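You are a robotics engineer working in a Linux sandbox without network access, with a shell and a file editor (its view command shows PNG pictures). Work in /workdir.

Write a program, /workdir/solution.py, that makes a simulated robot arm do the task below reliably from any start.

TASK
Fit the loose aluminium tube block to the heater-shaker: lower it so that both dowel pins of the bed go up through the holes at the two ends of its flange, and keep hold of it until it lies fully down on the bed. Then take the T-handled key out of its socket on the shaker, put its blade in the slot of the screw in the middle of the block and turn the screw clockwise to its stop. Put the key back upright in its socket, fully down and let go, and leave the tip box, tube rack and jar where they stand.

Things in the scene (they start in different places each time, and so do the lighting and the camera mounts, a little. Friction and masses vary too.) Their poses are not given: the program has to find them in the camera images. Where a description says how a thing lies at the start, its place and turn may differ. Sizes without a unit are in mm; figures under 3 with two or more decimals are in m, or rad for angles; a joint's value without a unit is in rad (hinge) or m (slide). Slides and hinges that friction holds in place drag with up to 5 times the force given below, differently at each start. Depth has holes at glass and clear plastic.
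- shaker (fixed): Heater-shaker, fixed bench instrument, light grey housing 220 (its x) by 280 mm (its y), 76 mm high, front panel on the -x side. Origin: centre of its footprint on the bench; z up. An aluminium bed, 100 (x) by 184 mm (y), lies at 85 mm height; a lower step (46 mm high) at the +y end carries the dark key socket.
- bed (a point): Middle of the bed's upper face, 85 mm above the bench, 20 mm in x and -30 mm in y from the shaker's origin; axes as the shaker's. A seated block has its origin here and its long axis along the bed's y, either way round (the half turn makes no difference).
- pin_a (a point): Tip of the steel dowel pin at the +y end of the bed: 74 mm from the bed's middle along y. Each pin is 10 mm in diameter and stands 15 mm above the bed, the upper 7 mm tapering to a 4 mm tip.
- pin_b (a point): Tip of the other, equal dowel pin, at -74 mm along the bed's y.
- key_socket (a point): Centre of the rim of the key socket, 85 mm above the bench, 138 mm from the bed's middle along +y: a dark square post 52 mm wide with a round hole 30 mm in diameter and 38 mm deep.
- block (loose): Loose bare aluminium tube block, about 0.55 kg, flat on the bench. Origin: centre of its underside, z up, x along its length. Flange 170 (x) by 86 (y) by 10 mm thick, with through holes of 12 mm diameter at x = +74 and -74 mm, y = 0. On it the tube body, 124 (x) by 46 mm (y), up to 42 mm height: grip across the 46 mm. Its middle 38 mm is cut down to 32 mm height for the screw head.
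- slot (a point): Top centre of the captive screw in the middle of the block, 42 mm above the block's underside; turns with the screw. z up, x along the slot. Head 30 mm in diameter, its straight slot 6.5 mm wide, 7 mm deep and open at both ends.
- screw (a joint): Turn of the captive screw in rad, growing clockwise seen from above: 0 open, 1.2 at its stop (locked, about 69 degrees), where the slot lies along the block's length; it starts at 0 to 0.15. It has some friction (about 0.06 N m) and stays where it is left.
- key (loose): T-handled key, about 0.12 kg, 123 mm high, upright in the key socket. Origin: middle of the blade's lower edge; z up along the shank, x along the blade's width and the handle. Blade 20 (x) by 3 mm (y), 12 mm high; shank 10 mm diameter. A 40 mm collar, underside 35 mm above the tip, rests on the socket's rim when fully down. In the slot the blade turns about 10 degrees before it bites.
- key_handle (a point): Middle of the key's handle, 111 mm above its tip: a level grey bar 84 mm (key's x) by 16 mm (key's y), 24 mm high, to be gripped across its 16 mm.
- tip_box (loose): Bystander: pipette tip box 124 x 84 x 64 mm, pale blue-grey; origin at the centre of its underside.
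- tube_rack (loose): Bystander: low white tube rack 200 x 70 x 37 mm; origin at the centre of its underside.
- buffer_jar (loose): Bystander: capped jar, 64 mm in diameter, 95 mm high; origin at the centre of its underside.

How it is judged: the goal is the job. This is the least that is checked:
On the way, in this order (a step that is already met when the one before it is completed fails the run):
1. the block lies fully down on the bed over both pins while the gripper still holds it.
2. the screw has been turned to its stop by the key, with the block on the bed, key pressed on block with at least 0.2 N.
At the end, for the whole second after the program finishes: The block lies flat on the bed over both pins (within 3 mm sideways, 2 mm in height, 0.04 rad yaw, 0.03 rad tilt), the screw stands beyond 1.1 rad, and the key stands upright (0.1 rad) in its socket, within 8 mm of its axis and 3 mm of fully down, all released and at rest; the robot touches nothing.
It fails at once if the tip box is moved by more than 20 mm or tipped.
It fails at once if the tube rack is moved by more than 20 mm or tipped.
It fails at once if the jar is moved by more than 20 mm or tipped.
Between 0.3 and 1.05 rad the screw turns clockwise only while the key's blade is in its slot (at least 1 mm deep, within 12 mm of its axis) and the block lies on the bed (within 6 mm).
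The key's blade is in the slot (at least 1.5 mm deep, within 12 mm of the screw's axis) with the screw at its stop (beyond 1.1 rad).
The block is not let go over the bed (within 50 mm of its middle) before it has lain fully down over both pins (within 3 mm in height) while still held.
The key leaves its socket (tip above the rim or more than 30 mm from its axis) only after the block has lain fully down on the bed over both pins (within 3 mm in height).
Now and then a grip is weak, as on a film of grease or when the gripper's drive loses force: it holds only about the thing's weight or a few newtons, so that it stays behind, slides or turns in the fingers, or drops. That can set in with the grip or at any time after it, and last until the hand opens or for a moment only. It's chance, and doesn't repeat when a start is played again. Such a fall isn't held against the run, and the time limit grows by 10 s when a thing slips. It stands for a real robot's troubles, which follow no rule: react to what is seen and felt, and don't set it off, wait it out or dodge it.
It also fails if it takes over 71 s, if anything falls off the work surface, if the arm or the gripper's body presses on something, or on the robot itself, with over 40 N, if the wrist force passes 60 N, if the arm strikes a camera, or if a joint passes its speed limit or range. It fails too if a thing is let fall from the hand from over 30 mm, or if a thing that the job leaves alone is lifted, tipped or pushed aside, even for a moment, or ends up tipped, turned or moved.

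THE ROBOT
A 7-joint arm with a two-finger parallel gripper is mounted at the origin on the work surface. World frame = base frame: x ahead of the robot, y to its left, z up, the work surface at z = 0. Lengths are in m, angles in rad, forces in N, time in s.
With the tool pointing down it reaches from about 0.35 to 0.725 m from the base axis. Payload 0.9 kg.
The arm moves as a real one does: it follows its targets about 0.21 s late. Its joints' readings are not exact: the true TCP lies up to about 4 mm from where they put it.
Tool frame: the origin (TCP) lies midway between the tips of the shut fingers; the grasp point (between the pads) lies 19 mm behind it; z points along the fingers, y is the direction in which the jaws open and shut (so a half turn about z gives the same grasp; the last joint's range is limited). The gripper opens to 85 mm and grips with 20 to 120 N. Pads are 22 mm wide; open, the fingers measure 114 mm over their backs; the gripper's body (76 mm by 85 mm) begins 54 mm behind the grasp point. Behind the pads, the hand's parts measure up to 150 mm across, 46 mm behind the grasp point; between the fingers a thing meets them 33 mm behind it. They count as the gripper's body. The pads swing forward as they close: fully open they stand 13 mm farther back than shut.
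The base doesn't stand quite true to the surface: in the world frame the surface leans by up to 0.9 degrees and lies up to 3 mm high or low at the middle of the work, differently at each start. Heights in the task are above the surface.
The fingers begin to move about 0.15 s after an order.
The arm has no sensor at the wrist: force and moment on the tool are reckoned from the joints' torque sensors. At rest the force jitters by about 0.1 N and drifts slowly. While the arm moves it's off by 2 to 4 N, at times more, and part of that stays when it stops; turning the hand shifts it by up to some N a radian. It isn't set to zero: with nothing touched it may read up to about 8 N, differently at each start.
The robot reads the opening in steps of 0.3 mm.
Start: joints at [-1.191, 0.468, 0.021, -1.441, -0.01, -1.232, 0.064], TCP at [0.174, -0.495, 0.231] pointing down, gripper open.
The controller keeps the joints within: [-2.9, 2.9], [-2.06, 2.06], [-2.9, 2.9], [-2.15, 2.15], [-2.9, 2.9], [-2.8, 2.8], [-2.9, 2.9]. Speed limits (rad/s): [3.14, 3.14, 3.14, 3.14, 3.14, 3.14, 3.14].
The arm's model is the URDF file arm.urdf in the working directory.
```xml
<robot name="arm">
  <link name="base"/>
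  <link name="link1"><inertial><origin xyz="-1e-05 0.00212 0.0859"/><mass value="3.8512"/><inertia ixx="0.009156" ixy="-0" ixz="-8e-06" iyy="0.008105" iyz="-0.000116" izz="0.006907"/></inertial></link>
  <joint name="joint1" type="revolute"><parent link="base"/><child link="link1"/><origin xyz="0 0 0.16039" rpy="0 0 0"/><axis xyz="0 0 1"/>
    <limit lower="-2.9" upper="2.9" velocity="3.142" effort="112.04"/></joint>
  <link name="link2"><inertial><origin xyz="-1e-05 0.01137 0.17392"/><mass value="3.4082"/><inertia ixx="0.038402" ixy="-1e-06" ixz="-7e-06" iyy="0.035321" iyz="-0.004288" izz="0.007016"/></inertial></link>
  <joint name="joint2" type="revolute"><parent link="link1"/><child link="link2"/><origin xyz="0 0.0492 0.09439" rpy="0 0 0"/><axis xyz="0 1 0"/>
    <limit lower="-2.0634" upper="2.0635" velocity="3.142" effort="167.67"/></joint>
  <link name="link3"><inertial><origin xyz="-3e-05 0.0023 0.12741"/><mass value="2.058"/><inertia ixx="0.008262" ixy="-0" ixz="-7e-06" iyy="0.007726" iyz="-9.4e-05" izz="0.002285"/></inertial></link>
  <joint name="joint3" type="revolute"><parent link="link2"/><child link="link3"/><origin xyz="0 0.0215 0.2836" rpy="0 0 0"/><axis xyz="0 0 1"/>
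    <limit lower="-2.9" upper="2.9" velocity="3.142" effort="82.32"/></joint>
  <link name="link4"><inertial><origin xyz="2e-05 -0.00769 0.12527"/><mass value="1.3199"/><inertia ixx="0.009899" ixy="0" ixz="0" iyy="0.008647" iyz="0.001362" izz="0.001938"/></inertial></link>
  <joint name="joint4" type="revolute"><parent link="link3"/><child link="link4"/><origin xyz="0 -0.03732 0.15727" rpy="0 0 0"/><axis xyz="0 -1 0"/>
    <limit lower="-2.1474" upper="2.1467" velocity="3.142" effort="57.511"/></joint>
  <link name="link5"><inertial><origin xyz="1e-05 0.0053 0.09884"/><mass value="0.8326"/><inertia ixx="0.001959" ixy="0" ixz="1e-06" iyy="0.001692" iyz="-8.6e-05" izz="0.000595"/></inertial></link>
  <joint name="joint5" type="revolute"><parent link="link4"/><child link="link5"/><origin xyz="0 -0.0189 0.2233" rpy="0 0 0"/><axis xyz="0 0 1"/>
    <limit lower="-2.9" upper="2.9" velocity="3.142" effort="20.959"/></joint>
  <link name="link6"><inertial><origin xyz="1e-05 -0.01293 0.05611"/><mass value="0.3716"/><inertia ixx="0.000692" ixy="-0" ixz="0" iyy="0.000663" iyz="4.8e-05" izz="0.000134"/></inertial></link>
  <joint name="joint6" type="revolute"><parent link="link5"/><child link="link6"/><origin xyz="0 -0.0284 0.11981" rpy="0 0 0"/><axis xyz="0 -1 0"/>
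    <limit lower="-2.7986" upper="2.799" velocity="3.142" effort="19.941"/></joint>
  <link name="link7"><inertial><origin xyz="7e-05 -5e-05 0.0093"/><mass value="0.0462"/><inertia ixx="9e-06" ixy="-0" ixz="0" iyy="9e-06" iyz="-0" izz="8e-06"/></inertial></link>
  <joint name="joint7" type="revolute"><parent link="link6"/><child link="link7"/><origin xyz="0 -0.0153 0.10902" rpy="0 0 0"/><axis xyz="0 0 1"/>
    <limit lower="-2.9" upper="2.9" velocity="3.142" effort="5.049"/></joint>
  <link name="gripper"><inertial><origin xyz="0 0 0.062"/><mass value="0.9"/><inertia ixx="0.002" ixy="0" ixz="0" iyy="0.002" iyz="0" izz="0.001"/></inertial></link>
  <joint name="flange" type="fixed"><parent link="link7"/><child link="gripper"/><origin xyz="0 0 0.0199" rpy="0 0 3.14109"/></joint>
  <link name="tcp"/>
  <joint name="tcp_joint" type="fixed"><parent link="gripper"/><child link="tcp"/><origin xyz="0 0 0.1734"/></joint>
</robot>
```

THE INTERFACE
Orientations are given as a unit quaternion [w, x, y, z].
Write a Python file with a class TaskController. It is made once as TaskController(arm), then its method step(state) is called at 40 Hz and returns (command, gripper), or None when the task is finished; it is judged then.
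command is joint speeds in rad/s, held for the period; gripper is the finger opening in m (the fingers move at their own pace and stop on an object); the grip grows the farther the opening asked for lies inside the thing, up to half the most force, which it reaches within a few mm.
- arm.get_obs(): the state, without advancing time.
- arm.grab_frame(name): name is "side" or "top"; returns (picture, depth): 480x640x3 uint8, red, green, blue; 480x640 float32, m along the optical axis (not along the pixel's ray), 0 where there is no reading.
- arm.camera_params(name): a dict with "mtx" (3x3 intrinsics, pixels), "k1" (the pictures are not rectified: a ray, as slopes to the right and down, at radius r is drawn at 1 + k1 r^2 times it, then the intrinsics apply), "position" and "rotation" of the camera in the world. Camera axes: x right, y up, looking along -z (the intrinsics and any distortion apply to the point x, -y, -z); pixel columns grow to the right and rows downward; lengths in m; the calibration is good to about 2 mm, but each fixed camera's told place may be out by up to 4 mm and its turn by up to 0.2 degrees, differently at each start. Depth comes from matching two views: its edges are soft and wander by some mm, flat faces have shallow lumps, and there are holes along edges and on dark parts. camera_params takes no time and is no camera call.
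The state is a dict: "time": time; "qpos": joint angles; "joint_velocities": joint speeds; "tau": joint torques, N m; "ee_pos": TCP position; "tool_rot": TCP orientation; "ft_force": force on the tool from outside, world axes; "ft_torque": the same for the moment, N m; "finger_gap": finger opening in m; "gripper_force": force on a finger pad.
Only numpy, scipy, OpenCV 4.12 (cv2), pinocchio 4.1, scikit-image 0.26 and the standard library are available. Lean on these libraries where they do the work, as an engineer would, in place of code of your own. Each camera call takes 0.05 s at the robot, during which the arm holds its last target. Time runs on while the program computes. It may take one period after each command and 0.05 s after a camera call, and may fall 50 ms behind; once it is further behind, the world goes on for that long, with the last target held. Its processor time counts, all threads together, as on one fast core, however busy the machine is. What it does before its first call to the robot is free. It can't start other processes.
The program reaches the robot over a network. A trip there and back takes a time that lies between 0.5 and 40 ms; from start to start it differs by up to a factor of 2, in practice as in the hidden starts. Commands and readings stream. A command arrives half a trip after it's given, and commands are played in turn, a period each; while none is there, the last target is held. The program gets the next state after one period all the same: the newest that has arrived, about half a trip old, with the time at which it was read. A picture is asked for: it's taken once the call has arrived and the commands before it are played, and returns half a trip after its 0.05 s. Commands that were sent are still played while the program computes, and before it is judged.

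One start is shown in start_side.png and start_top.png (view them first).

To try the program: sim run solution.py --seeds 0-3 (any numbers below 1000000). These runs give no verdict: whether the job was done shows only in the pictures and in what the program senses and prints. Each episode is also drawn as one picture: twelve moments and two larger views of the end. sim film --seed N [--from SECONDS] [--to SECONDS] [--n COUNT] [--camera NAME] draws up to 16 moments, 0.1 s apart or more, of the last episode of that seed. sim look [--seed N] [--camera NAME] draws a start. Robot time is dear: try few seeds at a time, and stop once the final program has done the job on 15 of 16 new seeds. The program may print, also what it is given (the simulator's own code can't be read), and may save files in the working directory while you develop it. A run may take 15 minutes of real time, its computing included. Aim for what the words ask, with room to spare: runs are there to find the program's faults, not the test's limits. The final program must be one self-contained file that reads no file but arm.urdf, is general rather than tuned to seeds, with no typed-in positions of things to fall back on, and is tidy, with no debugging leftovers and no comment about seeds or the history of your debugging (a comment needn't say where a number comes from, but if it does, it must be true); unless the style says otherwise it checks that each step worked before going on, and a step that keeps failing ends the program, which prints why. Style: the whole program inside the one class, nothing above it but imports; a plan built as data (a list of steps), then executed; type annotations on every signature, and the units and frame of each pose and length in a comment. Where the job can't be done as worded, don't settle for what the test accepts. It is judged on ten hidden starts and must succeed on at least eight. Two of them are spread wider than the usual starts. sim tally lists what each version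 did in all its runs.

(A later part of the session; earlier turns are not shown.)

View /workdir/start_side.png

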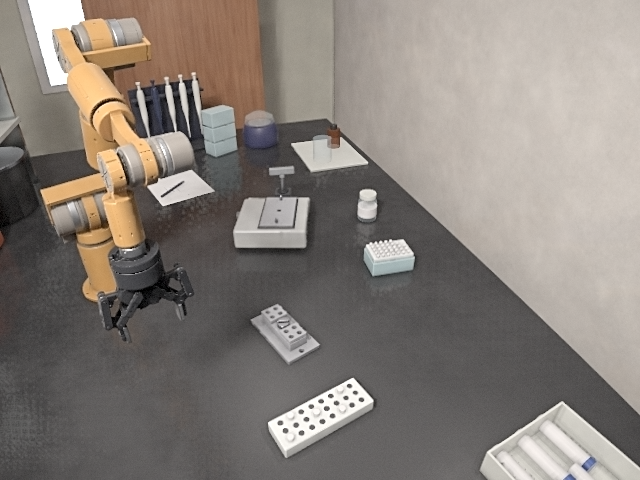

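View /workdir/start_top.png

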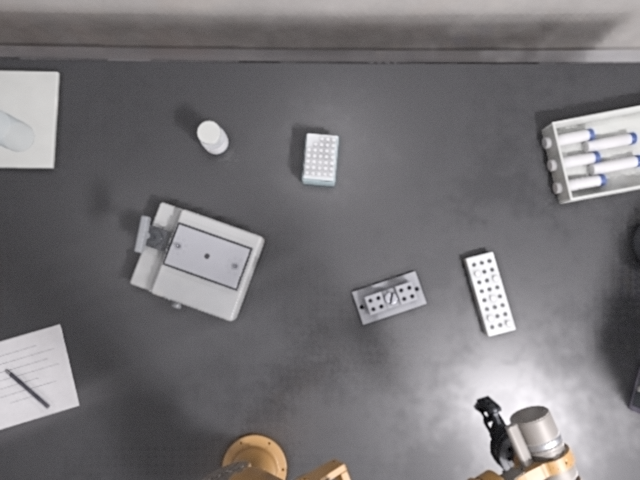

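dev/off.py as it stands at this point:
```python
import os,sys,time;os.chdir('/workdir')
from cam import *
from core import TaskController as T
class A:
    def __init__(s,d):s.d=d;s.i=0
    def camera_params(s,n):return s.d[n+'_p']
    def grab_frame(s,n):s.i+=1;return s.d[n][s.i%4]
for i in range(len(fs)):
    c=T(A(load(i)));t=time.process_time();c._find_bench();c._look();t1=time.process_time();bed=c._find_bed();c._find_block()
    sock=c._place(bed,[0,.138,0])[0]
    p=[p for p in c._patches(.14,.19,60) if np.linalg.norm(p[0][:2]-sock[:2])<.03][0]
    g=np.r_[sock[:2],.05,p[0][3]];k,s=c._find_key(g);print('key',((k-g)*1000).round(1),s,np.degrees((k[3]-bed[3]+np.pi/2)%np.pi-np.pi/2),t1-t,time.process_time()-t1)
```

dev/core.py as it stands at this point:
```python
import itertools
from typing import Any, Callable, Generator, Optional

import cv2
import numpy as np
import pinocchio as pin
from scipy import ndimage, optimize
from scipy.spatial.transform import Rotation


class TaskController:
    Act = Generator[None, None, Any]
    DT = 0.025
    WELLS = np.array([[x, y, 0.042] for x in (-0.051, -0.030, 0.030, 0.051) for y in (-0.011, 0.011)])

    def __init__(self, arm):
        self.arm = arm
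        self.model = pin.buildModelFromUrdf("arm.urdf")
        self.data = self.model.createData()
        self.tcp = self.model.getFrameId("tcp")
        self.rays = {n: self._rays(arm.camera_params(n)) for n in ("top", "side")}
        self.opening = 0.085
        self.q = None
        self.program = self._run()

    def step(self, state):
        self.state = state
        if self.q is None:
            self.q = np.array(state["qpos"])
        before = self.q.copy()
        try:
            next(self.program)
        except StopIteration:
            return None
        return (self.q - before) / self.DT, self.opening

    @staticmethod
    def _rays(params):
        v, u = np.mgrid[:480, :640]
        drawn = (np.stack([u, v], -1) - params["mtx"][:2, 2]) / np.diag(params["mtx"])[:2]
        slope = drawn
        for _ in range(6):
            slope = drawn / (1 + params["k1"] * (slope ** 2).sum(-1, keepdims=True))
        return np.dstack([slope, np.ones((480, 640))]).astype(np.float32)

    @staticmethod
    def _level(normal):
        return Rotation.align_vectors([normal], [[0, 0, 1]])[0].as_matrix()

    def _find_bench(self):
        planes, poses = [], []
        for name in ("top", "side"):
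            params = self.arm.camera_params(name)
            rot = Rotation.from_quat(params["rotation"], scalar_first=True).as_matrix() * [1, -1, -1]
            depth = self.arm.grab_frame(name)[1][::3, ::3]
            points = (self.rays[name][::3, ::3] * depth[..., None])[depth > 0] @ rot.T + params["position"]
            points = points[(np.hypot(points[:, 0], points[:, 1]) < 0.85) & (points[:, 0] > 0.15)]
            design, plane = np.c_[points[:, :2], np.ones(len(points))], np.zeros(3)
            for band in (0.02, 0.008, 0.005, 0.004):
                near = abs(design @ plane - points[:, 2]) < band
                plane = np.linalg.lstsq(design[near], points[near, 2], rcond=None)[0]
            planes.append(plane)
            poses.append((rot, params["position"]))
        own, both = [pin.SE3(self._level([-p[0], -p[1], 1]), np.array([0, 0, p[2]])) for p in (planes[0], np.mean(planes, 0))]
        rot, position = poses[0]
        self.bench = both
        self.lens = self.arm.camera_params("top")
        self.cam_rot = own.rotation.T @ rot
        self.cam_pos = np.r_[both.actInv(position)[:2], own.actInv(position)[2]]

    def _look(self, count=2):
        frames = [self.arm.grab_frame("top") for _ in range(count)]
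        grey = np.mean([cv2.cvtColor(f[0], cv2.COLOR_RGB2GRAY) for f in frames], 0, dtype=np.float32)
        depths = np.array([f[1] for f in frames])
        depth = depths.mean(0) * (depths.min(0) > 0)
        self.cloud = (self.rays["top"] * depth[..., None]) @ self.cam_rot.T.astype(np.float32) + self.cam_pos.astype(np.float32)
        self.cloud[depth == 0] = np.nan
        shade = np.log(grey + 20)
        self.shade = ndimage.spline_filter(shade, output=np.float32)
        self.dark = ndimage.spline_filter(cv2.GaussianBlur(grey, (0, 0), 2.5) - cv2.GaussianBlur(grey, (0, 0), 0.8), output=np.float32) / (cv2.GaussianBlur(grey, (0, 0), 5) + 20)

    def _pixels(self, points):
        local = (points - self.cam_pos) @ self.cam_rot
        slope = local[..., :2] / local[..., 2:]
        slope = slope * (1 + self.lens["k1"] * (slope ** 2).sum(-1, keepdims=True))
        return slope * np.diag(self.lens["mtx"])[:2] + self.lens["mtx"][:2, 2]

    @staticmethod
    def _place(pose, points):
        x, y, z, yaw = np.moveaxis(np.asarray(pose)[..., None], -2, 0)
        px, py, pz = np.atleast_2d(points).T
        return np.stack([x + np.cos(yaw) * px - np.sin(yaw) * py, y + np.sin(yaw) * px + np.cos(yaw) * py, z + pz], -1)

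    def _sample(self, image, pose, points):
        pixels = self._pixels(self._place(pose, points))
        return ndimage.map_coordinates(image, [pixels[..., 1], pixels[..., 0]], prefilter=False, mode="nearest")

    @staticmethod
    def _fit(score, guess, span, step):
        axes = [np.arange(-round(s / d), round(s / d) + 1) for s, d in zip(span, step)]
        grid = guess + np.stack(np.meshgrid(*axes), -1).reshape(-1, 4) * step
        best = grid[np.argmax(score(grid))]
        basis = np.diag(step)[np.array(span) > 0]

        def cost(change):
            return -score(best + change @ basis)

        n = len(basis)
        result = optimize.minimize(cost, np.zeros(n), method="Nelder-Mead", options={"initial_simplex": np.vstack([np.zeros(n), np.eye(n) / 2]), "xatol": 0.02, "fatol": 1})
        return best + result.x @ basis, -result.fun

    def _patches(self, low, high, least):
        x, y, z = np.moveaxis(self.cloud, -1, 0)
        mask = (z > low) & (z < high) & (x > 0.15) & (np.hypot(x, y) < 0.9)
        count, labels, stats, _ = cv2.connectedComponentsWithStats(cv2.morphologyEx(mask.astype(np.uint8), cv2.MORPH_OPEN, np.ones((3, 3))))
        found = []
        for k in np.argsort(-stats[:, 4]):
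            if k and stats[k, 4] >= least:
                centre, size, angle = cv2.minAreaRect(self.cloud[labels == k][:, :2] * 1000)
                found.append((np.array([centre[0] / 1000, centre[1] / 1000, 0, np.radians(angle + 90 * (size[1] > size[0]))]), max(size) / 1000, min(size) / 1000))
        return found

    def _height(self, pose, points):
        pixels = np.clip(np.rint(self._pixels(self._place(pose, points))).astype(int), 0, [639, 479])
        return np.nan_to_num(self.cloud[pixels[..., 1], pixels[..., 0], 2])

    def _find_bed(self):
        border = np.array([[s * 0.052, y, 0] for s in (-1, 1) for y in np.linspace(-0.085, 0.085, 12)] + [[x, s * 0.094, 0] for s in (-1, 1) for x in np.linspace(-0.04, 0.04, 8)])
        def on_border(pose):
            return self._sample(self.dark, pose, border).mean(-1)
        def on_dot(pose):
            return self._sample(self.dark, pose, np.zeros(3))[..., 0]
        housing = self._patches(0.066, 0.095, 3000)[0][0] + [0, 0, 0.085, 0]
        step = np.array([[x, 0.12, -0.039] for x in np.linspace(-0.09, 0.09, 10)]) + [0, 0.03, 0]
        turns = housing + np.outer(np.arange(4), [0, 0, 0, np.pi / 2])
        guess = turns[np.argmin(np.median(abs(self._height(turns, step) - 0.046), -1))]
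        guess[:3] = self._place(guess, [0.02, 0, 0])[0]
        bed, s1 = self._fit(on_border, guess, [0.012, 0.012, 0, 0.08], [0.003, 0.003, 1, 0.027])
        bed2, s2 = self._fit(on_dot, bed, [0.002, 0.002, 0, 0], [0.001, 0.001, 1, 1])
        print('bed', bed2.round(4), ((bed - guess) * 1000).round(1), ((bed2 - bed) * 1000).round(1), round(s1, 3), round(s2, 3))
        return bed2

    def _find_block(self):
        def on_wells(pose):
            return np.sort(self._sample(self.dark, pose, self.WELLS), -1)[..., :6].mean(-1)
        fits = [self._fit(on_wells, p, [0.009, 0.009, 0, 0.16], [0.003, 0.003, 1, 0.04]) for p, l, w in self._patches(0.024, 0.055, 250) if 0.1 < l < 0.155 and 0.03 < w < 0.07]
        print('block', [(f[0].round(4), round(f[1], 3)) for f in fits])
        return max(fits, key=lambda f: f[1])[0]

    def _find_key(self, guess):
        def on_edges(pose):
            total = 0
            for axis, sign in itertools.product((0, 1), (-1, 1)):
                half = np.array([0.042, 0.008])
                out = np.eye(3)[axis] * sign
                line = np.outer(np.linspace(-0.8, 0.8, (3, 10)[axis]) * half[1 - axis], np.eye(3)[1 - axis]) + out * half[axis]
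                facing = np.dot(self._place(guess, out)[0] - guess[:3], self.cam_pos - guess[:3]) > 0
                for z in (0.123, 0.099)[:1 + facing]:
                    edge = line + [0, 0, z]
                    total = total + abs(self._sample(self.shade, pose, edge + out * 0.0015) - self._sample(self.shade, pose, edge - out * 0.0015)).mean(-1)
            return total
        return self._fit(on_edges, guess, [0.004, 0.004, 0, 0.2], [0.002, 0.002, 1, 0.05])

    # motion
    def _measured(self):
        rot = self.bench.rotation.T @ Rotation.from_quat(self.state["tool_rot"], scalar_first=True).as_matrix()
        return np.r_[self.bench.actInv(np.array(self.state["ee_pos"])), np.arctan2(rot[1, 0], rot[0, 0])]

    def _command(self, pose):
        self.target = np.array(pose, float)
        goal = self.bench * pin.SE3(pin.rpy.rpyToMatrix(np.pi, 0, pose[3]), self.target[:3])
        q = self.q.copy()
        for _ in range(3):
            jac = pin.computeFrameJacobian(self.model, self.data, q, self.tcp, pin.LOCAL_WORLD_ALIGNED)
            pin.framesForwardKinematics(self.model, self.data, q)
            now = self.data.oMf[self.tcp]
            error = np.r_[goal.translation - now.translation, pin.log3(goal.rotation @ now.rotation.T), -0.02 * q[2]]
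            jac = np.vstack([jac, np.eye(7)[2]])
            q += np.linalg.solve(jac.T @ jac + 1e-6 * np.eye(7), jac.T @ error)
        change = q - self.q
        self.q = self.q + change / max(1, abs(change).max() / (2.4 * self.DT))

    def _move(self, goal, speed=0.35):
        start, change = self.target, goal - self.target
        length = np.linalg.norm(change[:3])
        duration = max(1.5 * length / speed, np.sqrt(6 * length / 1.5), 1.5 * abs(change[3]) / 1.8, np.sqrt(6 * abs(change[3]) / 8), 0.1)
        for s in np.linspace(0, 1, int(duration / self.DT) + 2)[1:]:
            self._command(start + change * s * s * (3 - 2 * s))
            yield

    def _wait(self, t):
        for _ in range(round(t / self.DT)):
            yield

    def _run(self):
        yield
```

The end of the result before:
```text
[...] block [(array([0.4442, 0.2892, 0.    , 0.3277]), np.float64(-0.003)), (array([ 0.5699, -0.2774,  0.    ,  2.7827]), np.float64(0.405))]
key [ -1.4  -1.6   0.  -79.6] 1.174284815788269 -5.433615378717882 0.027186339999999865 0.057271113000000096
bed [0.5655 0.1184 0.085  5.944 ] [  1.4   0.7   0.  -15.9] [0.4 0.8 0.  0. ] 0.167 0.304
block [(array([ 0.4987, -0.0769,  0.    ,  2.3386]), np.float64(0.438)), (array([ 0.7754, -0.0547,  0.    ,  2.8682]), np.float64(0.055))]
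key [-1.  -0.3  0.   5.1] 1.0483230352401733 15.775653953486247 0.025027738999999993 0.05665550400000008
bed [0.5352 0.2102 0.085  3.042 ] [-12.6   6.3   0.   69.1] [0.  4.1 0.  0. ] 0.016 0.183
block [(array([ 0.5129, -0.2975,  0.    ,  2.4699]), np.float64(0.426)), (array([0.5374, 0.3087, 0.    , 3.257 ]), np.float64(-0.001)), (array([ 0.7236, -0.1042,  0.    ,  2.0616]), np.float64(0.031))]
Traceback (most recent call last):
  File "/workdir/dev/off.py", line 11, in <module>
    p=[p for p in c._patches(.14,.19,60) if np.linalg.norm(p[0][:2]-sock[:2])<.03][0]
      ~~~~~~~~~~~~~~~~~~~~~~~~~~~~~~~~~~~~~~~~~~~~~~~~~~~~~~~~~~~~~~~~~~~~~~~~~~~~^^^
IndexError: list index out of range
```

```bash
cd /workdir; python - <<'E'
s=open('dev/core.py').read()
a=s.index("        housing = self._patches");b=s.index("        bed, s1")
s=s[:a]+'''        x, y = [g.ravel() for g in np.meshgrid(np.arange(-0.145, 0.11, 0.025), np.arange(-0.125, 0.19, 0.025))]
        z = np.select([(abs(x + 0.02) > 0.11) | (abs(y - 0.03) > 0.14), (abs(x) < 0.05) & (abs(y) < 0.092), y < 0.105, abs(x) < 0.026], [0, 0.085, 0.076, 0.085], 0.046)
        relief = np.c_[x, y, z - 0.085]
        def on_relief(pose):
            return -np.minimum(abs(self._height(pose, relief) - z), 0.015).mean(-1)
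        housing = self._patches(0.066, 0.095, 3000)[0][0] + [0, 0, 0.085, 0]
        guess, s0 = self._fit(on_relief, housing, [0.04, 0.04, 0, np.pi], [0.01, 0.01, 1, np.pi / 24])
        print(round(s0,4),end=' ')
'''+s[b:]
s=s.replace("[0.012, 0.012, 0, 0.08], [0.003, 0.003, 1, 0.027]","[0.018, 0.018, 0, 0.15], [0.003, 0.003, 1, 0.03]")
open('dev/core.py','w').write(s)
E
python dev/off.py | grep -v block
```

```text
-0.0043 bed [0.5699 0.1874 0.085  0.3152] [-1.8 -7.7  0.  17.2] [0.8 1.4 0.  0. ] 0.174 0.326
key [ -1.4  -1.6   0.  -79.6] 1.1742851734161377 -5.437172542035834 0.035141625999999926 0.13313810199999998
-0.0038 bed [ 0.5655  0.1184  0.085  -0.3396] [-0.9  1.5  0.  -8.5] [0.5 0.8 0.  0. ] 0.167 0.304
key [-1.1 -0.3  0.   5.3] 1.0483133792877197 15.806905098116738 0.025847530000000063 0.1207966519999999
-0.0039 bed [ 0.5821  0.1633  0.085  -0.1534] [-1.9  2.7  0.  11.1] [0.6 1.  0.  0. ] 0.162 0.292
key [ -0.3  -0.6   0.  -17.9] 1.0523115396499634 -32.76469431895252 0.02729629 0.13025678100000015
-0.0035 bed [ 0.5446  0.1204  0.085  -0.2867] [-2.4  3.8  0.  -3.7] [-0.1  0.6  0.   0. ] 0.174 0.283
key [  0.9   1.7   0.  179.3] 0.9045218825340271 -29.86960013601952 0.02536249200000018 0.1296218899999999
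-0.0038 bed [0.5391 0.1172 0.085  0.0562] [ -3.6   0.7   0.  -30.3] [-0.2  0.9  0.   0. ] 0.165 0.283
key [ 0.3  0.7  0.  70.6] 1.0649865865707397 -23.255956421468653 0.027862320000000107 0.1508075550000001
-0.0037 bed [ 0.5845  0.1376  0.085  -0.2962] [0.2 4.4 0.  4.8] [0.5 0.7 0.  0. ] 0.163 0.323
key [ -0.7   0.    0.  130. ] 1.2115569114685059 -21.23736728134311 0.025871250000000234 0.1147774509999997
-0.0038 bed [0.5592 0.1815 0.085  0.2005] [ -1.    4.3   0.  -15.1] [0.6 1.2 0.  0. ] 0.174 0.329
key [  0.4  -0.8   0.  -59.8] 1.5224733352661133 -9.722622491581346 0.027813060000000167 0.13395616399999977
-0.0038 bed [ 0.5648  0.1249  0.085  -0.0855] [ 1.4  0.5  0.  -4.6] [0.5 1.2 0.  0. ] 0.166 0.284
key [  -2.1   -2.9    0.  -229.5] 1.3483607769012451 -1.0463751338424385 0.026096670999999905 0.12202177499999989
-0.0037 bed [ 0.5654  0.1679  0.085  -0.191 ] [0.9 1.7 0.  6.3] [0.3 1.4 0.  0. ] 0.153 0.331
key [  1.9   0.3   0.  -63. ] 0.9826229810714722 21.691686285781742 0.02553340999999998 0.1333897930000001
-0.0041 bed [0.601  0.1305 0.085  0.1929] [ -2.3  -5.2   0.  -15.2] [0.6 0.6 0.  0. ] 0.18 0.305
key [ -0.2   0.2   0.  -26.5] 0.8728742599487305 26.75946086007157 0.025608248000000167 0.12358307699999971
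-0.004 bed [ 0.5897  0.1129  0.085  -0.2489] [-0.8  0.8  0.  -2.8] [0.5 1.  0.  0. ] 0.155 0.276
key [-0.4 -0.1  0.  68.6] 0.9226944446563721 24.402681000276846 0.02543828899999978 0.1389333210000001
-0.0034 bed [ 0.5238  0.1358  0.085  -0.3298] [1.4 2.6 0.  1.3] [0.4 1.  0.  0. ] 0.173 0.354
key [-1.1 -0.2  0.   7.5] 1.1877719163894653 -24.28122238248558 0.025695151999999943 0.12129318200000005
```

```bash
cd /workdir; cp dev/core.py dev/exp1.py; cat >> dev/exp1.py <<'E'

    def _run(self):
        import pickle
        self.log=[];self.pics=[]
        try:
            for _ in self._exp():
                s=self.state
                self.log.append(np.r_[s['time'],self.target,self._measured(),s['ft_force'],s['ft_torque'],s['finger_gap'],s['gripper_force'],self.q,s['qpos']])
                yield
        finally:
            pickle.dump((np.array(self.log),self.pics,self.bed,self.cam_pos,self.cam_rot,self.lens),open('dev/exp1.pkl','wb'))

    def _exp(self):
        self._find_bench();self._look();self.bed=bed=self._find_bed();b=self._find_block()
        self.target=self._measured()
        def near(a,r): return (a-r+np.pi/2)%np.pi-np.pi/2+r
        b[3]=near(b[3],0)
        self.opening=0.072
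        yield from self._move(b+[0,0,.13,0],.5)
        yield from self._move(b+[0,0,.05,0])
        yield from self._move(b+[0,0,.013,0],.06)
        yield from self._wait(.4)
        self.opening=0.03
        yield from self._wait(1)
        yield from self._move(b+[0,0,.013+.12,0])
        y=near(bed[3]+np.pi/2,b[3])
        for dy in (1.2,.6,-.6,0):
            yield from self._move(np.r_[bed[:2]-[0,.03*(dy!=0)],.013+.12,y+dy])
            yield from self._wait(.7)
            self.pics.append((self._measured(),self.arm.grab_frame('top'),self.arm.grab_frame('side')))
        yield from self._move(np.r_[bed[:2],.013+.085+.025,y])
        yield from self._wait(.5)
        f0=self.state['ft_force'][2]
        while self.state['ft_force'][2]-f0<12 and self.target[2]>.085:
            self._command(self.target-[0,0,.008*self.DT,0]);yield
        yield from self._wait(1)
        self.pics.append((self._measured(),self.arm.grab_frame('top'),self.arm.grab_frame('side')))
        yield from self._move(self.target+[0,0,.006,0])
        yield from self._wait(1)
E
sim run dev/exp1.py --seeds 0; cat > dev/p1.py <<'E'
import pickle,cv2,numpy as np
L,pics,*_=pickle.load(open('dev/exp1.pkl','rb'))
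np.set_printoptions(suppress=True,linewidth=200,precision=2)
for r in L[::5]:print(f'{r[0]:.2f}',(r[1:4]*1000).round(1),((r[5:8]-r[1:4])*1000).round(2),r[9:12].round(1),r[12:15].round(2),round(r[15]*1000,1),round(r[16],1))
cv2.imwrite('dev/a.png',np.vstack([np.hstack([cv2.resize(p[k][0][y:y+130,x:x+130,::-1],None,fx=3,fy=3,interpolation=cv2.INTER_CUBIC) for p in pics]) for k,x,y in((1,140,175),(2,220,130))]))
E
python dev/p1.py
```

View /workdir/dev/a.png

```text
seed 0: ran (20.17 s, 0.21 s of it while the program computed)
  peaks (forces smoothed over 0.04 s; joint_speed as a share of its limit): {'wrist_N': 24.19, 'joint_speed': 0.51}
  printed:
    -0.0037 bed [ 0.5662  0.1178  0.085  -0.3395] [-0.2  2.6  0.  10.3] [0.5 0.7 0.  0. ] 0.167 0.302
    block [(array([ 0.4993, -0.0774,  0.    ,  2.3382]), np.float64(0.439)), (array([0.5339, 0.2818, 0.    , 2.9949]), np.float64(0.005))]
seed 0 drawn, picture: /workdir/pics/film_13_0.png
1 run
0.11 [ 173.7 -492.4  230.8] [-0.23 -0.29  0.07] [ 2.4  2.2 -3.6] [ 0.36 -0.23  0.1 ] 85.4 0.0
0.61 [ 181.3 -482.8  228.5] [-7.84 -9.86  2.76] [ 2.8  1.3 -3.8] [ 0.21 -0.29  0.05] 85.4 0.0
0.73 [ 198.3 -461.1  223.2] [-22.3  -29.3    7.91] [ 2.9  2.5 -5.2] [ 0.52 -0.29  0.16] 75.3 0.0
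0.86 [ 223.  -429.6  215.5] [-37.15 -48.55  12.2 ] [ 2.1 -0.2 -4.2] [ 0.04 -0.19  0.01] 72.0 0.0
0.98 [ 253.5 -390.7  206.1] [-49.55 -65.22  16.26] [ 2.1  2.5 -4.4] [ 0.48 -0.24  0.13] 72.0 0.0
1.11 [ 288.2 -346.5  195.4] [-58.79 -78.58  19.62] [ 1.1  2.8 -6.3] [0.45 0.09 0.13] 72.0 0.0
1.23 [ 325.1 -299.4  183.9] [-64.71 -87.69  21.89] [ 0.7  1.3 -5. ] [0.18 0.1  0.06] 72.0 0.0
1.36 [ 362.6 -251.6  172.3] [-67.41 -92.41  23.08] [ 0.1  3.9 -4.5] [0.54 0.17 0.16] 72.0 0.0
1.48 [ 398.9 -205.4  161.1] [-67.05 -92.7   23.5 ] [ 0.4  2.  -5.5] [0.24 0.22 0.09] 72.0 0.0
1.61 [ 432.1 -163.1  150.8] [-63.27 -88.71  24.67] [ 1.1  2.1 -5.3] [0.19 0.08 0.06] 72.0 0.0
1.73 [ 460.5 -126.9  142. ] [-58.47 -78.99  21.7 ] [ 2.1  3.2 -5.2] [ 0.38 -0.1   0.08] 72.0 0.0
1.86 [482.3 -99.1 135.3] [-49.39 -65.37  18.14] [ 1.   3.2 -4.2] [0.47 0.08 0.13] 72.0 0.0
1.98 [495.8 -81.9 131.1] [-36.13 -47.25  13.9 ] [ 1.5  3.2 -5.4] [0.4  0.01 0.1 ] 72.0 0.0
2.11 [499.3 -77.4 129.6] [-19.54 -24.8    8.88] [ 0.8  4.1 -6.1] [0.48 0.15 0.14] 72.0 0.0
2.23 [499.3 -77.4 116.5] [-7.35 -8.66 17.7 ] [-1.6  3.7 -4.6] [0.42 0.52 0.17] 72.0 0.0
2.36 [499.3 -77.4  92.6] [-2.26 -3.22 35.15] [-0.7  2.3 -6.2] [0.2  0.36 0.09] 72.0 0.0
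2.48 [499.3 -77.4  67.7] [ 2.15 -2.   45.6 ] [ 0.6  1.7 -5.8] [0.15 0.17 0.06] 72.0 0.0
2.61 [499.3 -77.4  51.7] [ 2.34 -1.35 39.64] [ 0.8  2.1 -4.3] [0.27 0.04 0.08] 72.0 0.0
2.73 [499.3 -77.4  49.3] [ 1.98 -1.08 21.  ] [ 0.1  1.7 -5.9] [0.14 0.21 0.07] 72.0 0.0
2.86 [499.3 -77.4  45.8] [ 1.31 -0.82 11.89] [-1.   2.2 -4.6] [0.28 0.34 0.12] 72.0 0.0
2.98 [499.3 -77.4  40. ] [ 1.33 -0.49 11.68] [ 0.5  3.7 -4.3] [0.54 0.09 0.14] 72.0 0.0
3.11 [499.3 -77.4  33. ] [ 1.28 -0.25 13.38] [ 1.9  3.1 -5.3] [ 0.39 -0.08  0.08] 72.0 0.0
3.23 [499.3 -77.4  25.7] [ 1.04 -0.11 14.18] [ 0.7  2.  -3.4] [0.28 0.02 0.07] 72.0 0.0
3.36 [499.3 -77.4  19.3] [ 0.77 -0.27 13.53] [-1.7  1.4 -4.1] [0.16 0.45 0.11] 72.0 0.0
3.48 [499.3 -77.4  14.8] [ 0.62 -0.24 11.16] [-1.7  4.1 -3.1] [0.61 0.42 0.21] 72.0 0.0
3.61 [499.3 -77.4  13. ] [ 0.53 -0.22  6.99] [-0.7  2.2 -6.4] [0.22 0.38 0.11] 72.0 0.0
3.73 [499.3 -77.4  13. ] [ 0.46 -0.22  3.03] [ 0.1  3.1 -6.2] [0.39 0.23 0.12] 72.0 0.0
3.86 [499.3 -77.4  13. ] [ 0.54 -0.22  1.39] [-0.5  1.7 -4.4] [0.18 0.27 0.08] 72.0 0.0
3.98 [499.3 -77.4  13. ] [ 0.65 -0.22  0.91] [-0.8  2.5 -4.4] [0.32 0.32 0.12] 72.0 0.0
4.11 [499.3 -77.4  13. ] [ 0.66 -0.22  0.73] [-0.8  3.  -4.3] [0.41 0.32 0.15] 72.0 0.0
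4.23 [499.3 -77.4  13. ] [ 0.64 -0.21  0.63] [-0.5  3.1 -4.5] [0.42 0.27 0.13] 68.5 0.0
4.36 [499.3 -77.4  13. ] [ 0.64 -0.22  0.58] [-0.6  3.  -4.8] [0.4  0.3  0.14] 50.2 0.0
4.48 [499.3 -77.4  13. ] [ 0.84 -0.27  0.92] [-2.9  4.3 19.2] [0.71 0.75 0.11] 44.7 64.0
4.61 [499.3 -77.4  13. ] [ 0.84 -0.26  0.92] [-2.8  4.3 19. ] [0.7  0.73 0.1 ] 44.7 64.0
4.73 [499.3 -77.4  13. ] [ 0.83 -0.27  0.91] [-2.8  4.2 19. ] [0.7  0.73 0.11] 44.7 64.0
4.86 [499.3 -77.4  13. ] [ 0.84 -0.26  0.92] [-2.9  4.2 18.9] [0.69 0.73 0.11] 44.7 64.0
4.98 [499.3 -77.4  13. ] [ 0.83 -0.26  0.91] [-2.8  4.3 18.9] [0.69 0.73 0.11] 44.7 64.0
5.11 [499.3 -77.4  19.6] [ 0.84 -0.27 -5.74] [-2.9  4.2 19. ] [0.7  0.74 0.11] 44.7 64.0
5.23 [499.3 -77.4  42.2] [  0.59  -0.15 -28.16] [  1.    3.2 -11.3] [0.42 0.06 0.12] 44.7 61.9
5.36 [499.3 -77.4  73. ] [ -4.27   0.58 -50.98] [ -1.1   3.3 -10.9] [0.45 0.26 0.12] 44.7 61.9
5.48 [499.3 -77.4 103.8] [ -3.22   0.85 -59.13] [  0.6   2.6 -12.2] [0.31 0.11 0.1 ] 44.7 61.9
5.61 [499.3 -77.4 126.4] [ -2.15   1.23 -53.45] [ -0.9   3.4 -10. ] [0.46 0.32 0.15] 44.7 61.9
5.73 [499.5 -77.  133. ] [ -1.59   1.19 -32.92] [ 0.2  2.2 -7.2] [0.33 0.1  0.09] 44.7 61.9
5.86 [504.9 -63.8 133. ] [ -6.5  -11.74 -14.2 ] [ 1.4  3.1 -9. ] [ 0.43 -0.07  0.1 ] 44.7 61.9
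5.98 [515.8 -36.7 133. ] [-15.53 -35.64  -5.72] [-0.9  2.7 -8.8] [0.43 0.28 0.18] 44.7 61.9
6.11 [529.8  -2.1 133. ] [-22.18 -55.    -0.61] [-1.1  2.3 -9.9] [0.31 0.36 0.15] 44.7 61.9
6.23 [544.4  33.8 133. ] [-25.16 -64.72   1.75] [ -1.1   1.1 -10.6] [0.11 0.36 0.09] 44.7 61.9
6.36 [556.9  64.7 133. ] [-24.37 -63.23   2.  ] [-0.1  1.1 -9.3] [0.12 0.15 0.06] 44.7 61.9
6.48 [564.8  84.2 133. ] [-18.78 -49.52   2.06] [-0.1  2.4 -9.1] [0.3  0.13 0.08] 44.7 61.9
6.61 [566.2  87.8 133. ] [ -9.33 -25.14   1.95] [ -0.5   3.5 -10.6] [0.4  0.3  0.12] 44.7 61.9
6.73 [566.2  87.8 133. ] [-3.23 -8.5   1.52] [  0.2   3.3 -10.9] [0.35 0.2  0.08] 44.7 61.9
6.86 [566.2  87.8 133. ] [-1.11 -3.06  1.01] [ -1.3   3.9 -11.1] [0.5  0.43 0.18] 44.7 61.9
6.98 [566.2  87.8 133. ] [-0.21 -1.62  0.88] [-1.9  3.5 -9.9] [0.47 0.49 0.18] 44.7 61.9
7.11 [566.2  87.8 133. ] [ 0.2  -1.01  0.82] [ -2.    3.4 -10.2] [0.44 0.51 0.19] 44.7 61.9
7.23 [566.2  87.8 133. ] [ 0.34 -0.63  0.74] [ -1.1   4.  -10.2] [0.54 0.36 0.18] 44.7 61.9
7.49 [566.2  87.8 133. ] [ 0.43 -0.24  0.66] [ -0.5   2.9 -10.6] [0.35 0.28 0.12] 44.7 61.9
7.62 [566.2  87.8 133. ] [ 0.44 -0.17  0.65] [  0.9   3.5 -10.8] [0.45 0.05 0.12] 44.7 61.9
7.74 [566.2  87.8 133. ] [ 0.45 -0.15  0.64] [  0.5   4.1 -10.7] [0.57 0.11 0.15] 44.7 61.9
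7.87 [566.2  87.8 133. ] [ 0.45 -0.15  0.64] [ 1.3  3.  -9.1] [ 0.44 -0.07  0.11] 44.7 62.0
7.99 [566.2  87.8 133. ] [ 0.45 -0.14  0.64] [ 0.4  2.1 -9.8] [0.32 0.09 0.09] 44.7 62.0
8.12 [566.2  87.8 133. ] [ 0.44 -0.14  0.64] [ 1.4  2.4 -9.9] [ 0.38 -0.06  0.09] 44.7 62.0
8.24 [566.2  87.8 133. ] [ 0.45 -0.15  0.64] [ 0.1  1.4 -9.1] [0.23 0.14 0.06] 44.7 62.0
8.37 [566.2  87.8 133. ] [ 0.45 -0.15  0.64] [ 1.2  1.1 -8.8] [ 0.2  -0.06  0.06] 44.7 62.0
8.49 [566.2  87.8 133. ] [ 0.45 -0.14  0.65] [ 1.3  2.  -8.9] [ 0.33 -0.07  0.09] 44.7 62.0
8.62 [566.2  87.8 133. ] [ 0.45 -0.15  0.65] [ 1.3  1.9 -9.4] [ 0.35 -0.07  0.09] 44.7 62.0
8.74 [566.2  87.8 133. ] [ 0.45 -0.16  0.65] [ 1.2  2.2 -9.3] [ 0.39 -0.05  0.11] 44.7 62.0
9.01 [566.2  87.8 133. ] [ 0.45 -0.14  0.65] [ 1.1  2.1 -9.3] [ 0.36 -0.04  0.1 ] 44.7 62.0
9.13 [566.2  87.8 133. ] [ 0.46 -0.14  0.65] [ 0.9  2.4 -9.5] [0.41 0.03 0.11] 44.7 62.0
9.26 [566.2  87.8 133. ] [ 0.45 -0.14  0.65] [ 1.5  2.4 -7.8] [ 0.42 -0.17  0.13] 44.7 62.0
9.38 [566.2  87.8 133. ] [ 0.45 -0.14  0.64] [  2.6   2.6 -11.7] [ 0.51 -0.17  0.14] 44.7 62.0
9.51 [566.2  87.8 133. ] [ 0.45 -0.14  0.65] [  3.8   1.3 -11.2] [ 0.32 -0.44  0.12] 44.7 62.0
9.63 [566.2  87.8 133. ] [ 0.45 -0.15  0.64] [  2.6   1.5 -10.3] [ 0.4  -0.22  0.11] 44.7 62.0
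9.76 [566.2  87.8 133. ] [ 0.45 -0.14  0.64] [  4.    0.4 -10.1] [ 0.23 -0.54  0.14] 44.7 62.0
9.88 [566.2  87.8 133. ] [ 0.44 -0.14  0.64] [ 3.  -1.  -9.5] [-0.02 -0.44  0.08] 44.7 62.0
10.01 [566.2  87.8 133. ] [ 0.45 -0.15  0.64] [  2.3  -0.7 -11.5] [ 0.1  -0.3   0.08] 44.7 62.0
10.13 [566.2  87.8 133. ] [ 0.45 -0.15  0.65] [ 6.5  1.4 -9.3] [ 0.38 -1.07  0.29] 44.7 62.0
10.26 [566.2  87.8 133. ] [ 0.45 -0.16  0.64] [  4.9  -1.5 -10.2] [-0.07 -0.81  0.19] 44.7 62.0
10.38 [566.2  87.8 133. ] [ 0.45 -0.15  0.64] [ 4.7 -1.3 -9.6] [-0.05 -0.77  0.19] 44.7 62.0
10.51 [566.2  87.8 133. ] [ 0.45 -0.14  0.65] [ 4.8 -0.4 -9.8] [ 0.11 -0.78  0.2 ] 44.7 62.0
10.63 [566.2  87.8 133. ] [ 0.45 -0.15  0.64] [ 4.9 -0.7 -9.7] [ 0.06 -0.79  0.21] 44.7 62.0
10.90 [566.2  90.5 133. ] [ 0.45 -2.84  0.64] [ 4.9 -0.6 -9.4] [ 0.07 -0.8   0.2 ] 44.7 62.0
11.03 [566.2  97.1 133. ] [ 0.58 -8.49  0.7 ] [  5.   -1.4 -10.6] [ 0.01 -0.79  0.19] 44.7 62.0
11.15 [566.2 105.3 133. ] [  0.53 -13.12   0.63] [  3.6  -0.8 -11. ] [ 0.1  -0.55  0.14] 44.7 61.9
11.28 [566.2 112.8 133. ] [  0.55 -14.33   0.63] [  2.   -0.7 -11.4] [ 0.12 -0.23  0.06] 44.7 61.8
11.40 [566.2 117.4 133. ] [  0.55 -11.21   0.59] [  4.5   0.6 -10.5] [ 0.29 -0.64  0.18] 44.7 61.8
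11.53 [566.2 117.8 133. ] [ 0.52 -5.13  0.56] [ 3.7  2.6 -9.2] [ 0.55 -0.55  0.21] 44.7 61.8
11.65 [566.2 117.8 133. ] [ 0.48 -1.4   0.54] [ 3.6  1.2 -9.1] [ 0.3  -0.49  0.14] 44.7 61.8
11.78 [566.2 117.8 133. ] [ 0.44 -0.17  0.55] [  4.5   1.1 -10.2] [ 0.31 -0.6   0.15] 44.7 61.8
11.90 [566.2 117.8 133. ] [0.43 0.08 0.57] [  5.7   1.  -10.9] [ 0.32 -0.78  0.19] 44.7 61.8
12.03 [566.2 117.8 133. ] [0.43 0.16 0.6 ] [  5.5   0.6 -11.3] [ 0.27 -0.74  0.17] 44.7 61.8
12.15 [566.2 117.8 133. ] [0.44 0.22 0.6 ] [  5.7   1.  -11.1] [ 0.31 -0.79  0.18] 44.7 61.8
12.42 [566.2 117.8 127.2] [0.45 0.19 6.44] [  4.6   1.3 -10.6] [ 0.36 -0.62  0.17] 44.7 61.8
12.54 [566.2 117.8 123. ] [0.66 0.26 9.45] [ 4.5  1.4 -9.8] [ 0.36 -0.64  0.19] 44.7 61.8
12.67 [566.2 117.8 123. ] [1.91 0.58 5.38] [  4.4   1.7 -11. ] [ 0.45 -0.57  0.18] 44.7 61.8
12.79 [566.2 117.8 123. ] [0.8  0.27 2.09] [  5.1   3.2 -10.5] [ 0.66 -0.71  0.26] 44.7 61.8
12.92 [566.2 117.8 123. ] [0.73 0.26 1.25] [ 4.7  1.7 -9.5] [ 0.4  -0.68  0.2 ] 44.7 61.8
13.04 [566.2 117.8 122.8] [0.66 0.24 1.17] [ 5.3  1.4 -9.4] [ 0.34 -0.77  0.19] 44.7 61.8
13.17 [566.2 117.8 121.8] [0.59 0.22 1.97] [ 4.9  1.7 -9. ] [ 0.39 -0.72  0.19] 44.7 61.8
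13.29 [566.2 117.8 120.8] [0.57 0.2  2.4 ] [ 4.5  0.3 -9.7] [ 0.16 -0.63  0.13] 44.7 61.8
13.42 [566.2 117.8 119.8] [0.5  0.18 2.49] [ 2.4  1.7 -9.1] [ 0.39 -0.29  0.12] 44.7 61.8
13.54 [566.2 117.8 118.8] [0.48 0.18 2.5 ] [ 2.3  2.7 -9.4] [ 0.57 -0.26  0.16] 44.7 61.8
13.67 [566.2 117.8 117.8] [0.48 0.17 2.52] [ 3.   1.  -9.8] [ 0.29 -0.36  0.12] 44.7 61.8
13.79 [566.2 117.8 116.8] [0.48 0.17 2.52] [ 4.   1.3 -9.9] [ 0.34 -0.53  0.16] 44.7 61.8
13.92 [566.2 117.8 115.8] [0.48 0.17 2.53] [ 2.9  1.9 -9.3] [ 0.43 -0.37  0.15] 44.7 61.8
14.04 [566.2 117.8 114.8] [0.49 0.16 2.53] [ 2.6  2.8 -9.4] [ 0.58 -0.32  0.18] 44.7 61.8
14.17 [566.2 117.8 113.8] [0.49 0.16 2.53] [ 2.7  2.5 -9. ] [ 0.51 -0.35  0.16] 44.7 61.8
14.29 [566.2 117.8 112.8] [0.5  0.16 2.53] [ 2.4  2.3 -9.4] [ 0.49 -0.28  0.14] 44.7 61.8
14.42 [566.2 117.8 111.8] [0.5  0.15 2.53] [ 3.1  1.3 -9.2] [ 0.31 -0.4   0.13] 44.7 61.8
14.54 [566.2 117.8 110.8] [0.5  0.15 2.53] [ 2.4  0.9 -9.5] [ 0.27 -0.27  0.1 ] 44.7 61.8
14.67 [566.2 117.8 109.8] [0.5  0.16 2.54] [  3.5   1.4 -10.4] [ 0.38 -0.43  0.14] 44.7 61.8
14.79 [566.2 117.8 108.8] [0.47 0.26 2.52] [  3.6   1.3 -10.7] [ 0.37 -0.44  0.15] 44.7 61.8
14.92 [566.2 117.8 107.8] [0.49 0.08 2.53] [  4.1   0.5 -10.5] [ 0.24 -0.54  0.13] 44.7 61.8
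15.04 [566.2 117.8 106.8] [0.62 0.06 2.62] [ 3.3  1.5 -9.7] [ 0.41 -0.44  0.13] 44.7 61.9
15.17 [566.2 117.8 105.8] [0.74 0.21 2.72] [ 2.2  1.4 -8.7] [ 0.42 -0.28  0.08] 44.7 61.9
15.29 [566.2 117.8 104.8] [0.83 0.47 2.81] [ 3.9  1.9 -7.9] [ 0.53 -0.58  0.1 ] 44.7 61.9
15.42 [566.2 117.8 103.8] [0.88 0.77 2.81] [ 3.4  3.2 -9.4] [ 0.73 -0.47  0.04] 44.7 62.0
15.54 [566.2 117.8 102.8] [0.85 0.82 2.71] [ 3.6  3.4 -9.4] [ 0.85 -0.48  0.  ] 44.7 62.0
15.67 [566.2 117.8 101.8] [0.84 0.85 2.73] [ 6.1  5.  -9.8] [ 1.18 -0.89  0.08] 44.7 62.0
15.79 [566.2 117.8 100.8] [0.83 0.84 2.75] [ 6.2  6.9 -9.6] [ 1.48 -0.92  0.13] 44.7 62.0
15.92 [566.2 117.8  99.8] [0.84 0.85 2.76] [ 5.   8.  -9.1] [ 1.69 -0.74  0.13] 44.7 62.0
16.04 [566.2 117.8  98.8] [0.86 0.86 2.78] [ 5.4  7.8 -8.6] [ 1.66 -0.81  0.13] 44.7 62.0
16.17 [566.2 117.8  97.8] [0.88 0.86 2.8 ] [ 4.9  8.6 -9. ] [ 1.8  -0.7   0.13] 44.7 62.0
16.29 [566.2 117.8  96.8] [0.87 0.87 2.8 ] [ 4.5  8.  -7.9] [ 1.66 -0.68  0.11] 44.7 62.0
16.42 [566.2 117.8  95.8] [0.85 0.83 3.2 ] [ 1.3  7.1 -2. ] [ 1.5  -0.31  0.07] 44.7 62.7
16.54 [566.2 117.8  95. ] [0.86 0.84 3.98] [-0.6  7.2  3. ] [1.55 0.12 0.1 ] 44.7 63.2
16.67 [566.2 117.8  95. ] [0.87 0.83 3.96] [-2.6  7.4  7.8] [1.6  0.56 0.1 ] 44.7 63.8
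16.79 [566.2 117.8  95. ] [0.88 0.84 3.95] [-3.3  6.3  9.8] [1.44 0.73 0.09] 44.7 64.1
16.92 [566.2 117.8  95. ] [0.88 0.84 3.94] [-3.6  6.3 10.9] [1.42 0.79 0.09] 44.7 64.2
17.04 [566.2 117.8  95. ] [0.87 0.83 3.94] [-3.8  6.2 11.2] [1.43 0.82 0.09] 44.7 64.3
17.17 [566.2 117.8  95. ] [0.88 0.84 3.94] [-3.8  6.2 11.3] [1.43 0.84 0.09] 44.7 64.3
17.29 [566.2 117.8  95. ] [0.88 0.83 3.95] [-3.8  6.1 11.3] [1.42 0.84 0.1 ] 44.7 64.3
17.42 [566.2 117.8  95. ] [0.88 0.84 3.95] [-3.8  6.1 11.2] [1.4  0.84 0.09] 44.7 64.3
17.54 [566.2 117.8  95.3] [0.88 0.84 3.62] [-3.8  6.  11.3] [1.38 0.85 0.09] 44.7 64.3
17.80 [566.2 117.8 100.7] [ 0.88  0.84 -1.72] [-3.9  6.2 11.1] [1.41 0.87 0.09] 44.7 64.3
17.93 [566.2 117.8 101. ] [ 0.86  0.84 -2.05] [-1.1  6.6  9.1] [1.47 0.3  0.08] 44.7 64.1
18.05 [566.2 117.8 101. ] [ 0.84  0.83 -2.02] [3.6 7.  1.6] [ 1.49 -0.68  0.09] 44.7 63.3
18.18 [566.2 117.8 101. ] [ 0.83  0.83 -2.  ] [ 5.4  7.1 -2.7] [ 1.48 -1.06  0.09] 44.7 62.8
18.30 [566.2 117.8 101. ] [ 0.83  0.84 -1.99] [ 6.1  6.9 -4.3] [ 1.45 -1.19  0.08] 44.7 62.6
18.43 [566.2 117.8 101. ] [ 0.83  0.84 -1.99] [ 6.2  6.8 -4.8] [ 1.44 -1.22  0.07] 44.7 62.6
18.55 [566.2 117.8 101. ] [ 0.82  0.83 -1.99] [ 6.3  6.9 -4.9] [ 1.44 -1.25  0.07] 44.7 62.6
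18.68 [566.2 117.8 101. ] [ 0.83  0.84 -1.99] [ 6.3  6.9 -5. ] [ 1.43 -1.25  0.08] 44.7 62.6
18.80 [566.2 117.8 101. ] [ 0.83  0.84 -1.98] [ 6.3  6.8 -5.1] [ 1.44 -1.25  0.07] 44.7 62.5
```

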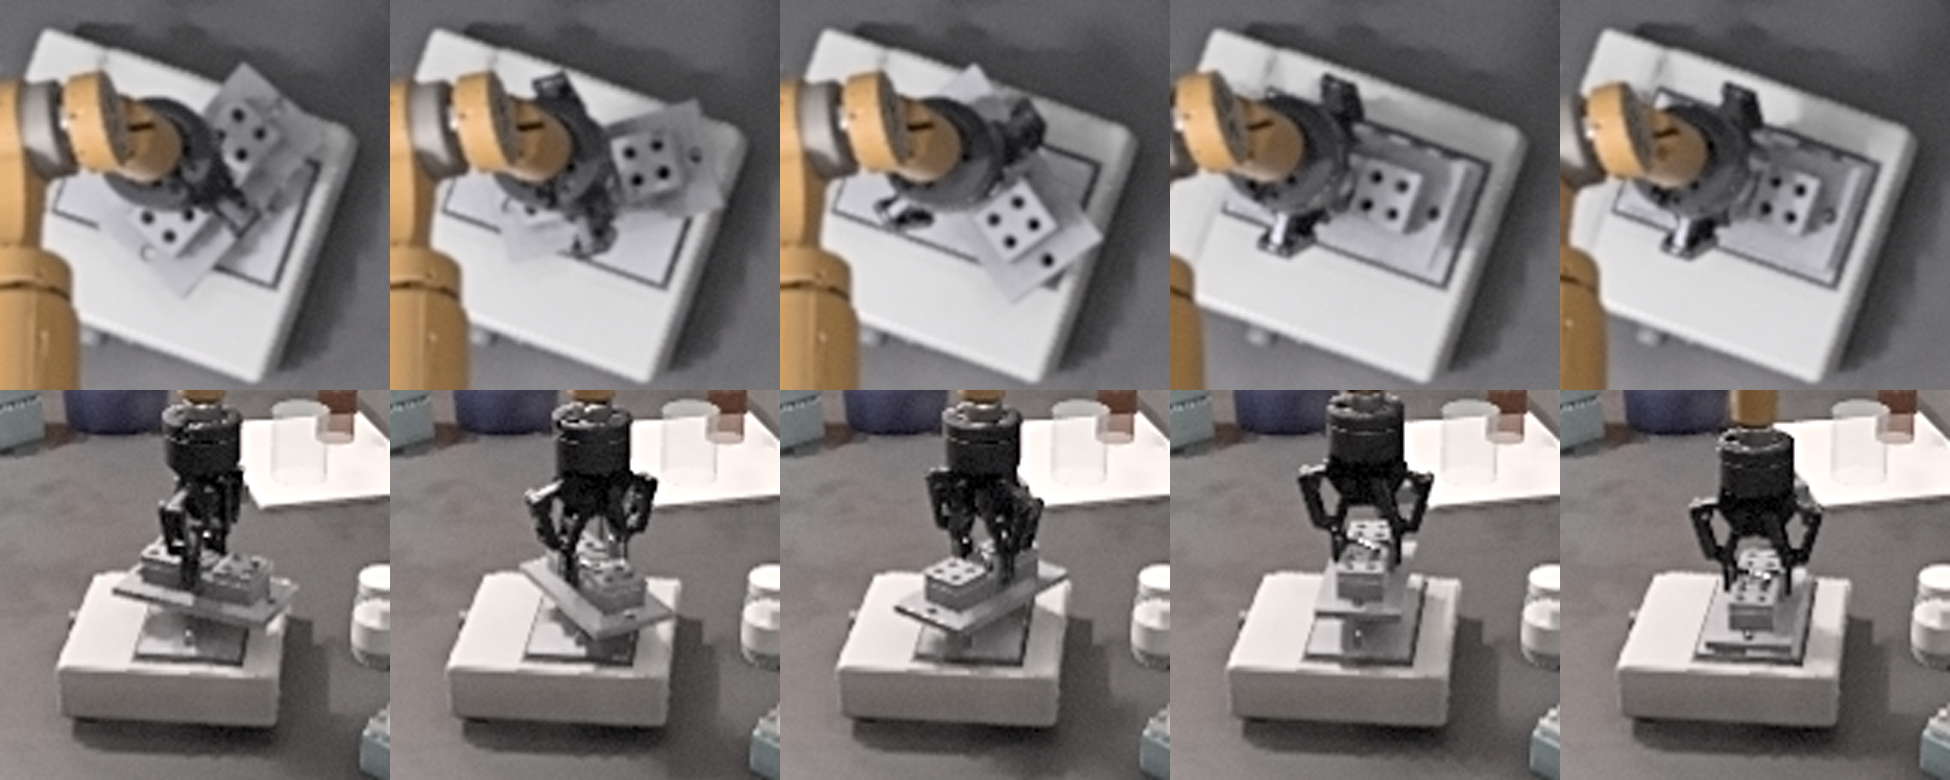

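```bash
cd /workdir; python - <<'E'
s=open('dev/exp1.py').read()
s=s.replace("(1.2,.6,-.6,0)","(0,)")
a=s.index("        yield from self._wait(1)\n        self.pics")
s=s[:a]+'''        yield from self._wait(1)
        for dz in (1,1,1,1,1,1,1,1,1,-1,-1,-1,-1,-1,-1,-1,-1):
            yield from self._move(self.target+[0,0,dz*.001,0])
            yield from self._wait(.6)
            print(dz,((self._measured()-self.target)*1000).round(2),(self._measured()*1000).round(2),self.state['ft_force'].round(1))
        self.opening=0.07
        yield from self._wait(.6)
        yield from self._move(self.target+[0,0,.05,0])
        yield from self._wait(.6)
        for d in ([1,0,0,0],[1,0,0,0],[-1,0,0,0],[-1,0,0,0],[0,1,0,0],[0,1,0,0],[0,-1,0,0],[0,-1,0,0],[0,0,0,0],[0,0,0,-500],[0,0,0,-500]):
            yield from self._move(self.target+np.array(d)*.001)
            yield from self._wait(.6)
            print(d,((self._measured()-self.target)*1000).round(2),self.state['ft_force'].round(1),self.state['ft_torque'].round(2),self.state['tau'][6].round(3))
'''
s=s.replace("self.log=[];","np.set_printoptions(suppress=True);self.log=[];")
open('dev/exp2.py','w').write(s)
E
sim run dev/exp2.py --seeds 0
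```

```text
seed 0: ran (36.93 s, 0.17 s of it while the program computed)
  peaks (forces smoothed over 0.04 s; joint_speed as a share of its limit): {'wrist_N': 23.86, 'joint_speed': 0.67}
  printed:
    -0.0038 bed [ 0.5668  0.1183  0.085  -0.3397] [-0.3  1.8  0.  30.5] [0.5 0.7 0.  0. ] 0.167 0.304
    block [(array([ 0.4999, -0.077 ,  0.    ,  2.3385]), np.float64(0.438)), (array([0.5345, 0.2823, 0.    , 2.9924]), np.float64(0.005))]
    1 [0.49 0.33 2.69 0.65] [  567.24   118.6     98.89 -1909.89] [-5.9  2.7 11. ]
    1 [0.48 0.33 1.69 0.67] [  567.23   118.6     98.89 -1909.87] [-5.5  2.7 10.7]
    1 [0.47 0.32 0.7  0.65] [  567.22   118.59    98.9  -1909.89] [-3.1  2.9  8.7]
    1 [ 0.46  0.33 -0.29  0.67] [  567.21   118.6     98.91 -1909.87] [-0.9  2.9  6.1]
    1 [ 0.44  0.33 -1.27  0.68] [  567.19   118.6     98.93 -1909.86] [1.3 3.3 0.1]
    1 [ 0.05  0.52 -1.6   0.43] [  566.8    118.78    99.6  -1910.11] [  6.6   5.9 -13.1]
    1 [ 0.03  0.53 -1.67  0.46] [  566.78   118.8    100.53 -1910.08] [  6.5   4.2 -14. ]
    1 [ 0.01  0.54 -1.66  0.49] [  566.76   118.81   101.54 -1910.05] [  7.9   4.4 -12.5]
    1 [-0.    0.54 -1.65  0.51] [  566.75   118.81   102.55 -1910.03] [  7.8   4.3 -12.8]
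    -1 [-0.01  0.54 -0.66  0.48] [  566.74   118.81   102.54 -1910.05] [  7.9   4.4 -12.8]
    -1 [0.   0.54 0.34 0.49] [  566.75   118.81   102.54 -1910.05] [  7.5   4.2 -12.7]
    -1 [0.4  0.51 0.95 0.46] [  567.15   118.78   102.15 -1910.08] [  3.7   1.9 -10. ]
    -1 [0.5  0.46 0.72 0.31] [  567.25   118.73   100.92 -1910.23] [ 4.1  3.6 -9.6]
    -1 [0.52 0.43 0.64 0.22] [  567.27   118.7     99.84 -1910.32] [ 4.6  5.2 -9.4]
    -1 [0.48 0.31 0.83 0.02] [  567.23   118.58    99.03 -1910.52] [ 2.5  4.8 -5.9]
    -1 [0.47 0.29 1.74 0.08] [  567.22   118.56    98.94 -1910.46] [-1.   5.2  1.7]
    -1 [0.48 0.29 2.71 0.09] [  567.23   118.56    98.91 -1910.44] [-3.6  5.4  7.4]
    [1, 0, 0, 0] [ 0.58  0.11  1.62 -0.28] [ 3.1  0.6 -5.9] [ 0.26 -0.31  0.11] 0.125
    [1, 0, 0, 0] [ 0.43  0.05  0.68 -0.16] [ 1.9  1.2 -5.2] [ 0.34 -0.12  0.1 ] -0.099
    [-1, 0, 0, 0] [ 0.39 -0.22 -0.26 -0.13] [ 3.7  3.4 -5.1] [ 0.71 -0.44  0.22] 0.2
    [-1, 0, 0, 0] [ 0.54 -0.43  0.61 -0.61] [ 3.4  1.6 -5.2] [ 0.41 -0.39  0.15] 0.349
    [0, 1, 0, 0] [ 0.25 -0.05  0.6  -0.04] [ 3.6  2.3 -4.2] [ 0.49 -0.47  0.18] 0.376
    [0, 1, 0, 0] [ 0.33  0.    0.79 -0.02] [ 4.   1.7 -3.6] [ 0.39 -0.55  0.17] 0.373
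    [0, -1, 0, 0] [0.53 1.07 0.93 1.39] [ 4.1  1.5 -3.8] [ 0.35 -0.56  0.17] -0.022
    [0, -1, 0, 0] [0.82 0.18 0.95 0.04] [ 4.4  1.8 -3.6] [ 0.4  -0.62  0.19] 0.002
    [0, 0, 0, 0] [ 0.37  0.03  0.63 -0.  ] [ 2.9  1.9 -3. ] [ 0.39 -0.37  0.15] -0.047
    [0, 0, 0, -500] [0.34 0.02 0.6  1.2 ] [ 5.  -0.4 -4.4] [ 0.12 -0.78  0.2 ] 0.401
    [0, 0, 0, -500] [  0.4    0.04   0.61 255.71] [ 4.4 -0.9 -5.8] [ 0.12 -0.7   0.2 ] 0.965
seed 0 drawn, picture: /workdir/pics/film_14_0.png
1 run
```

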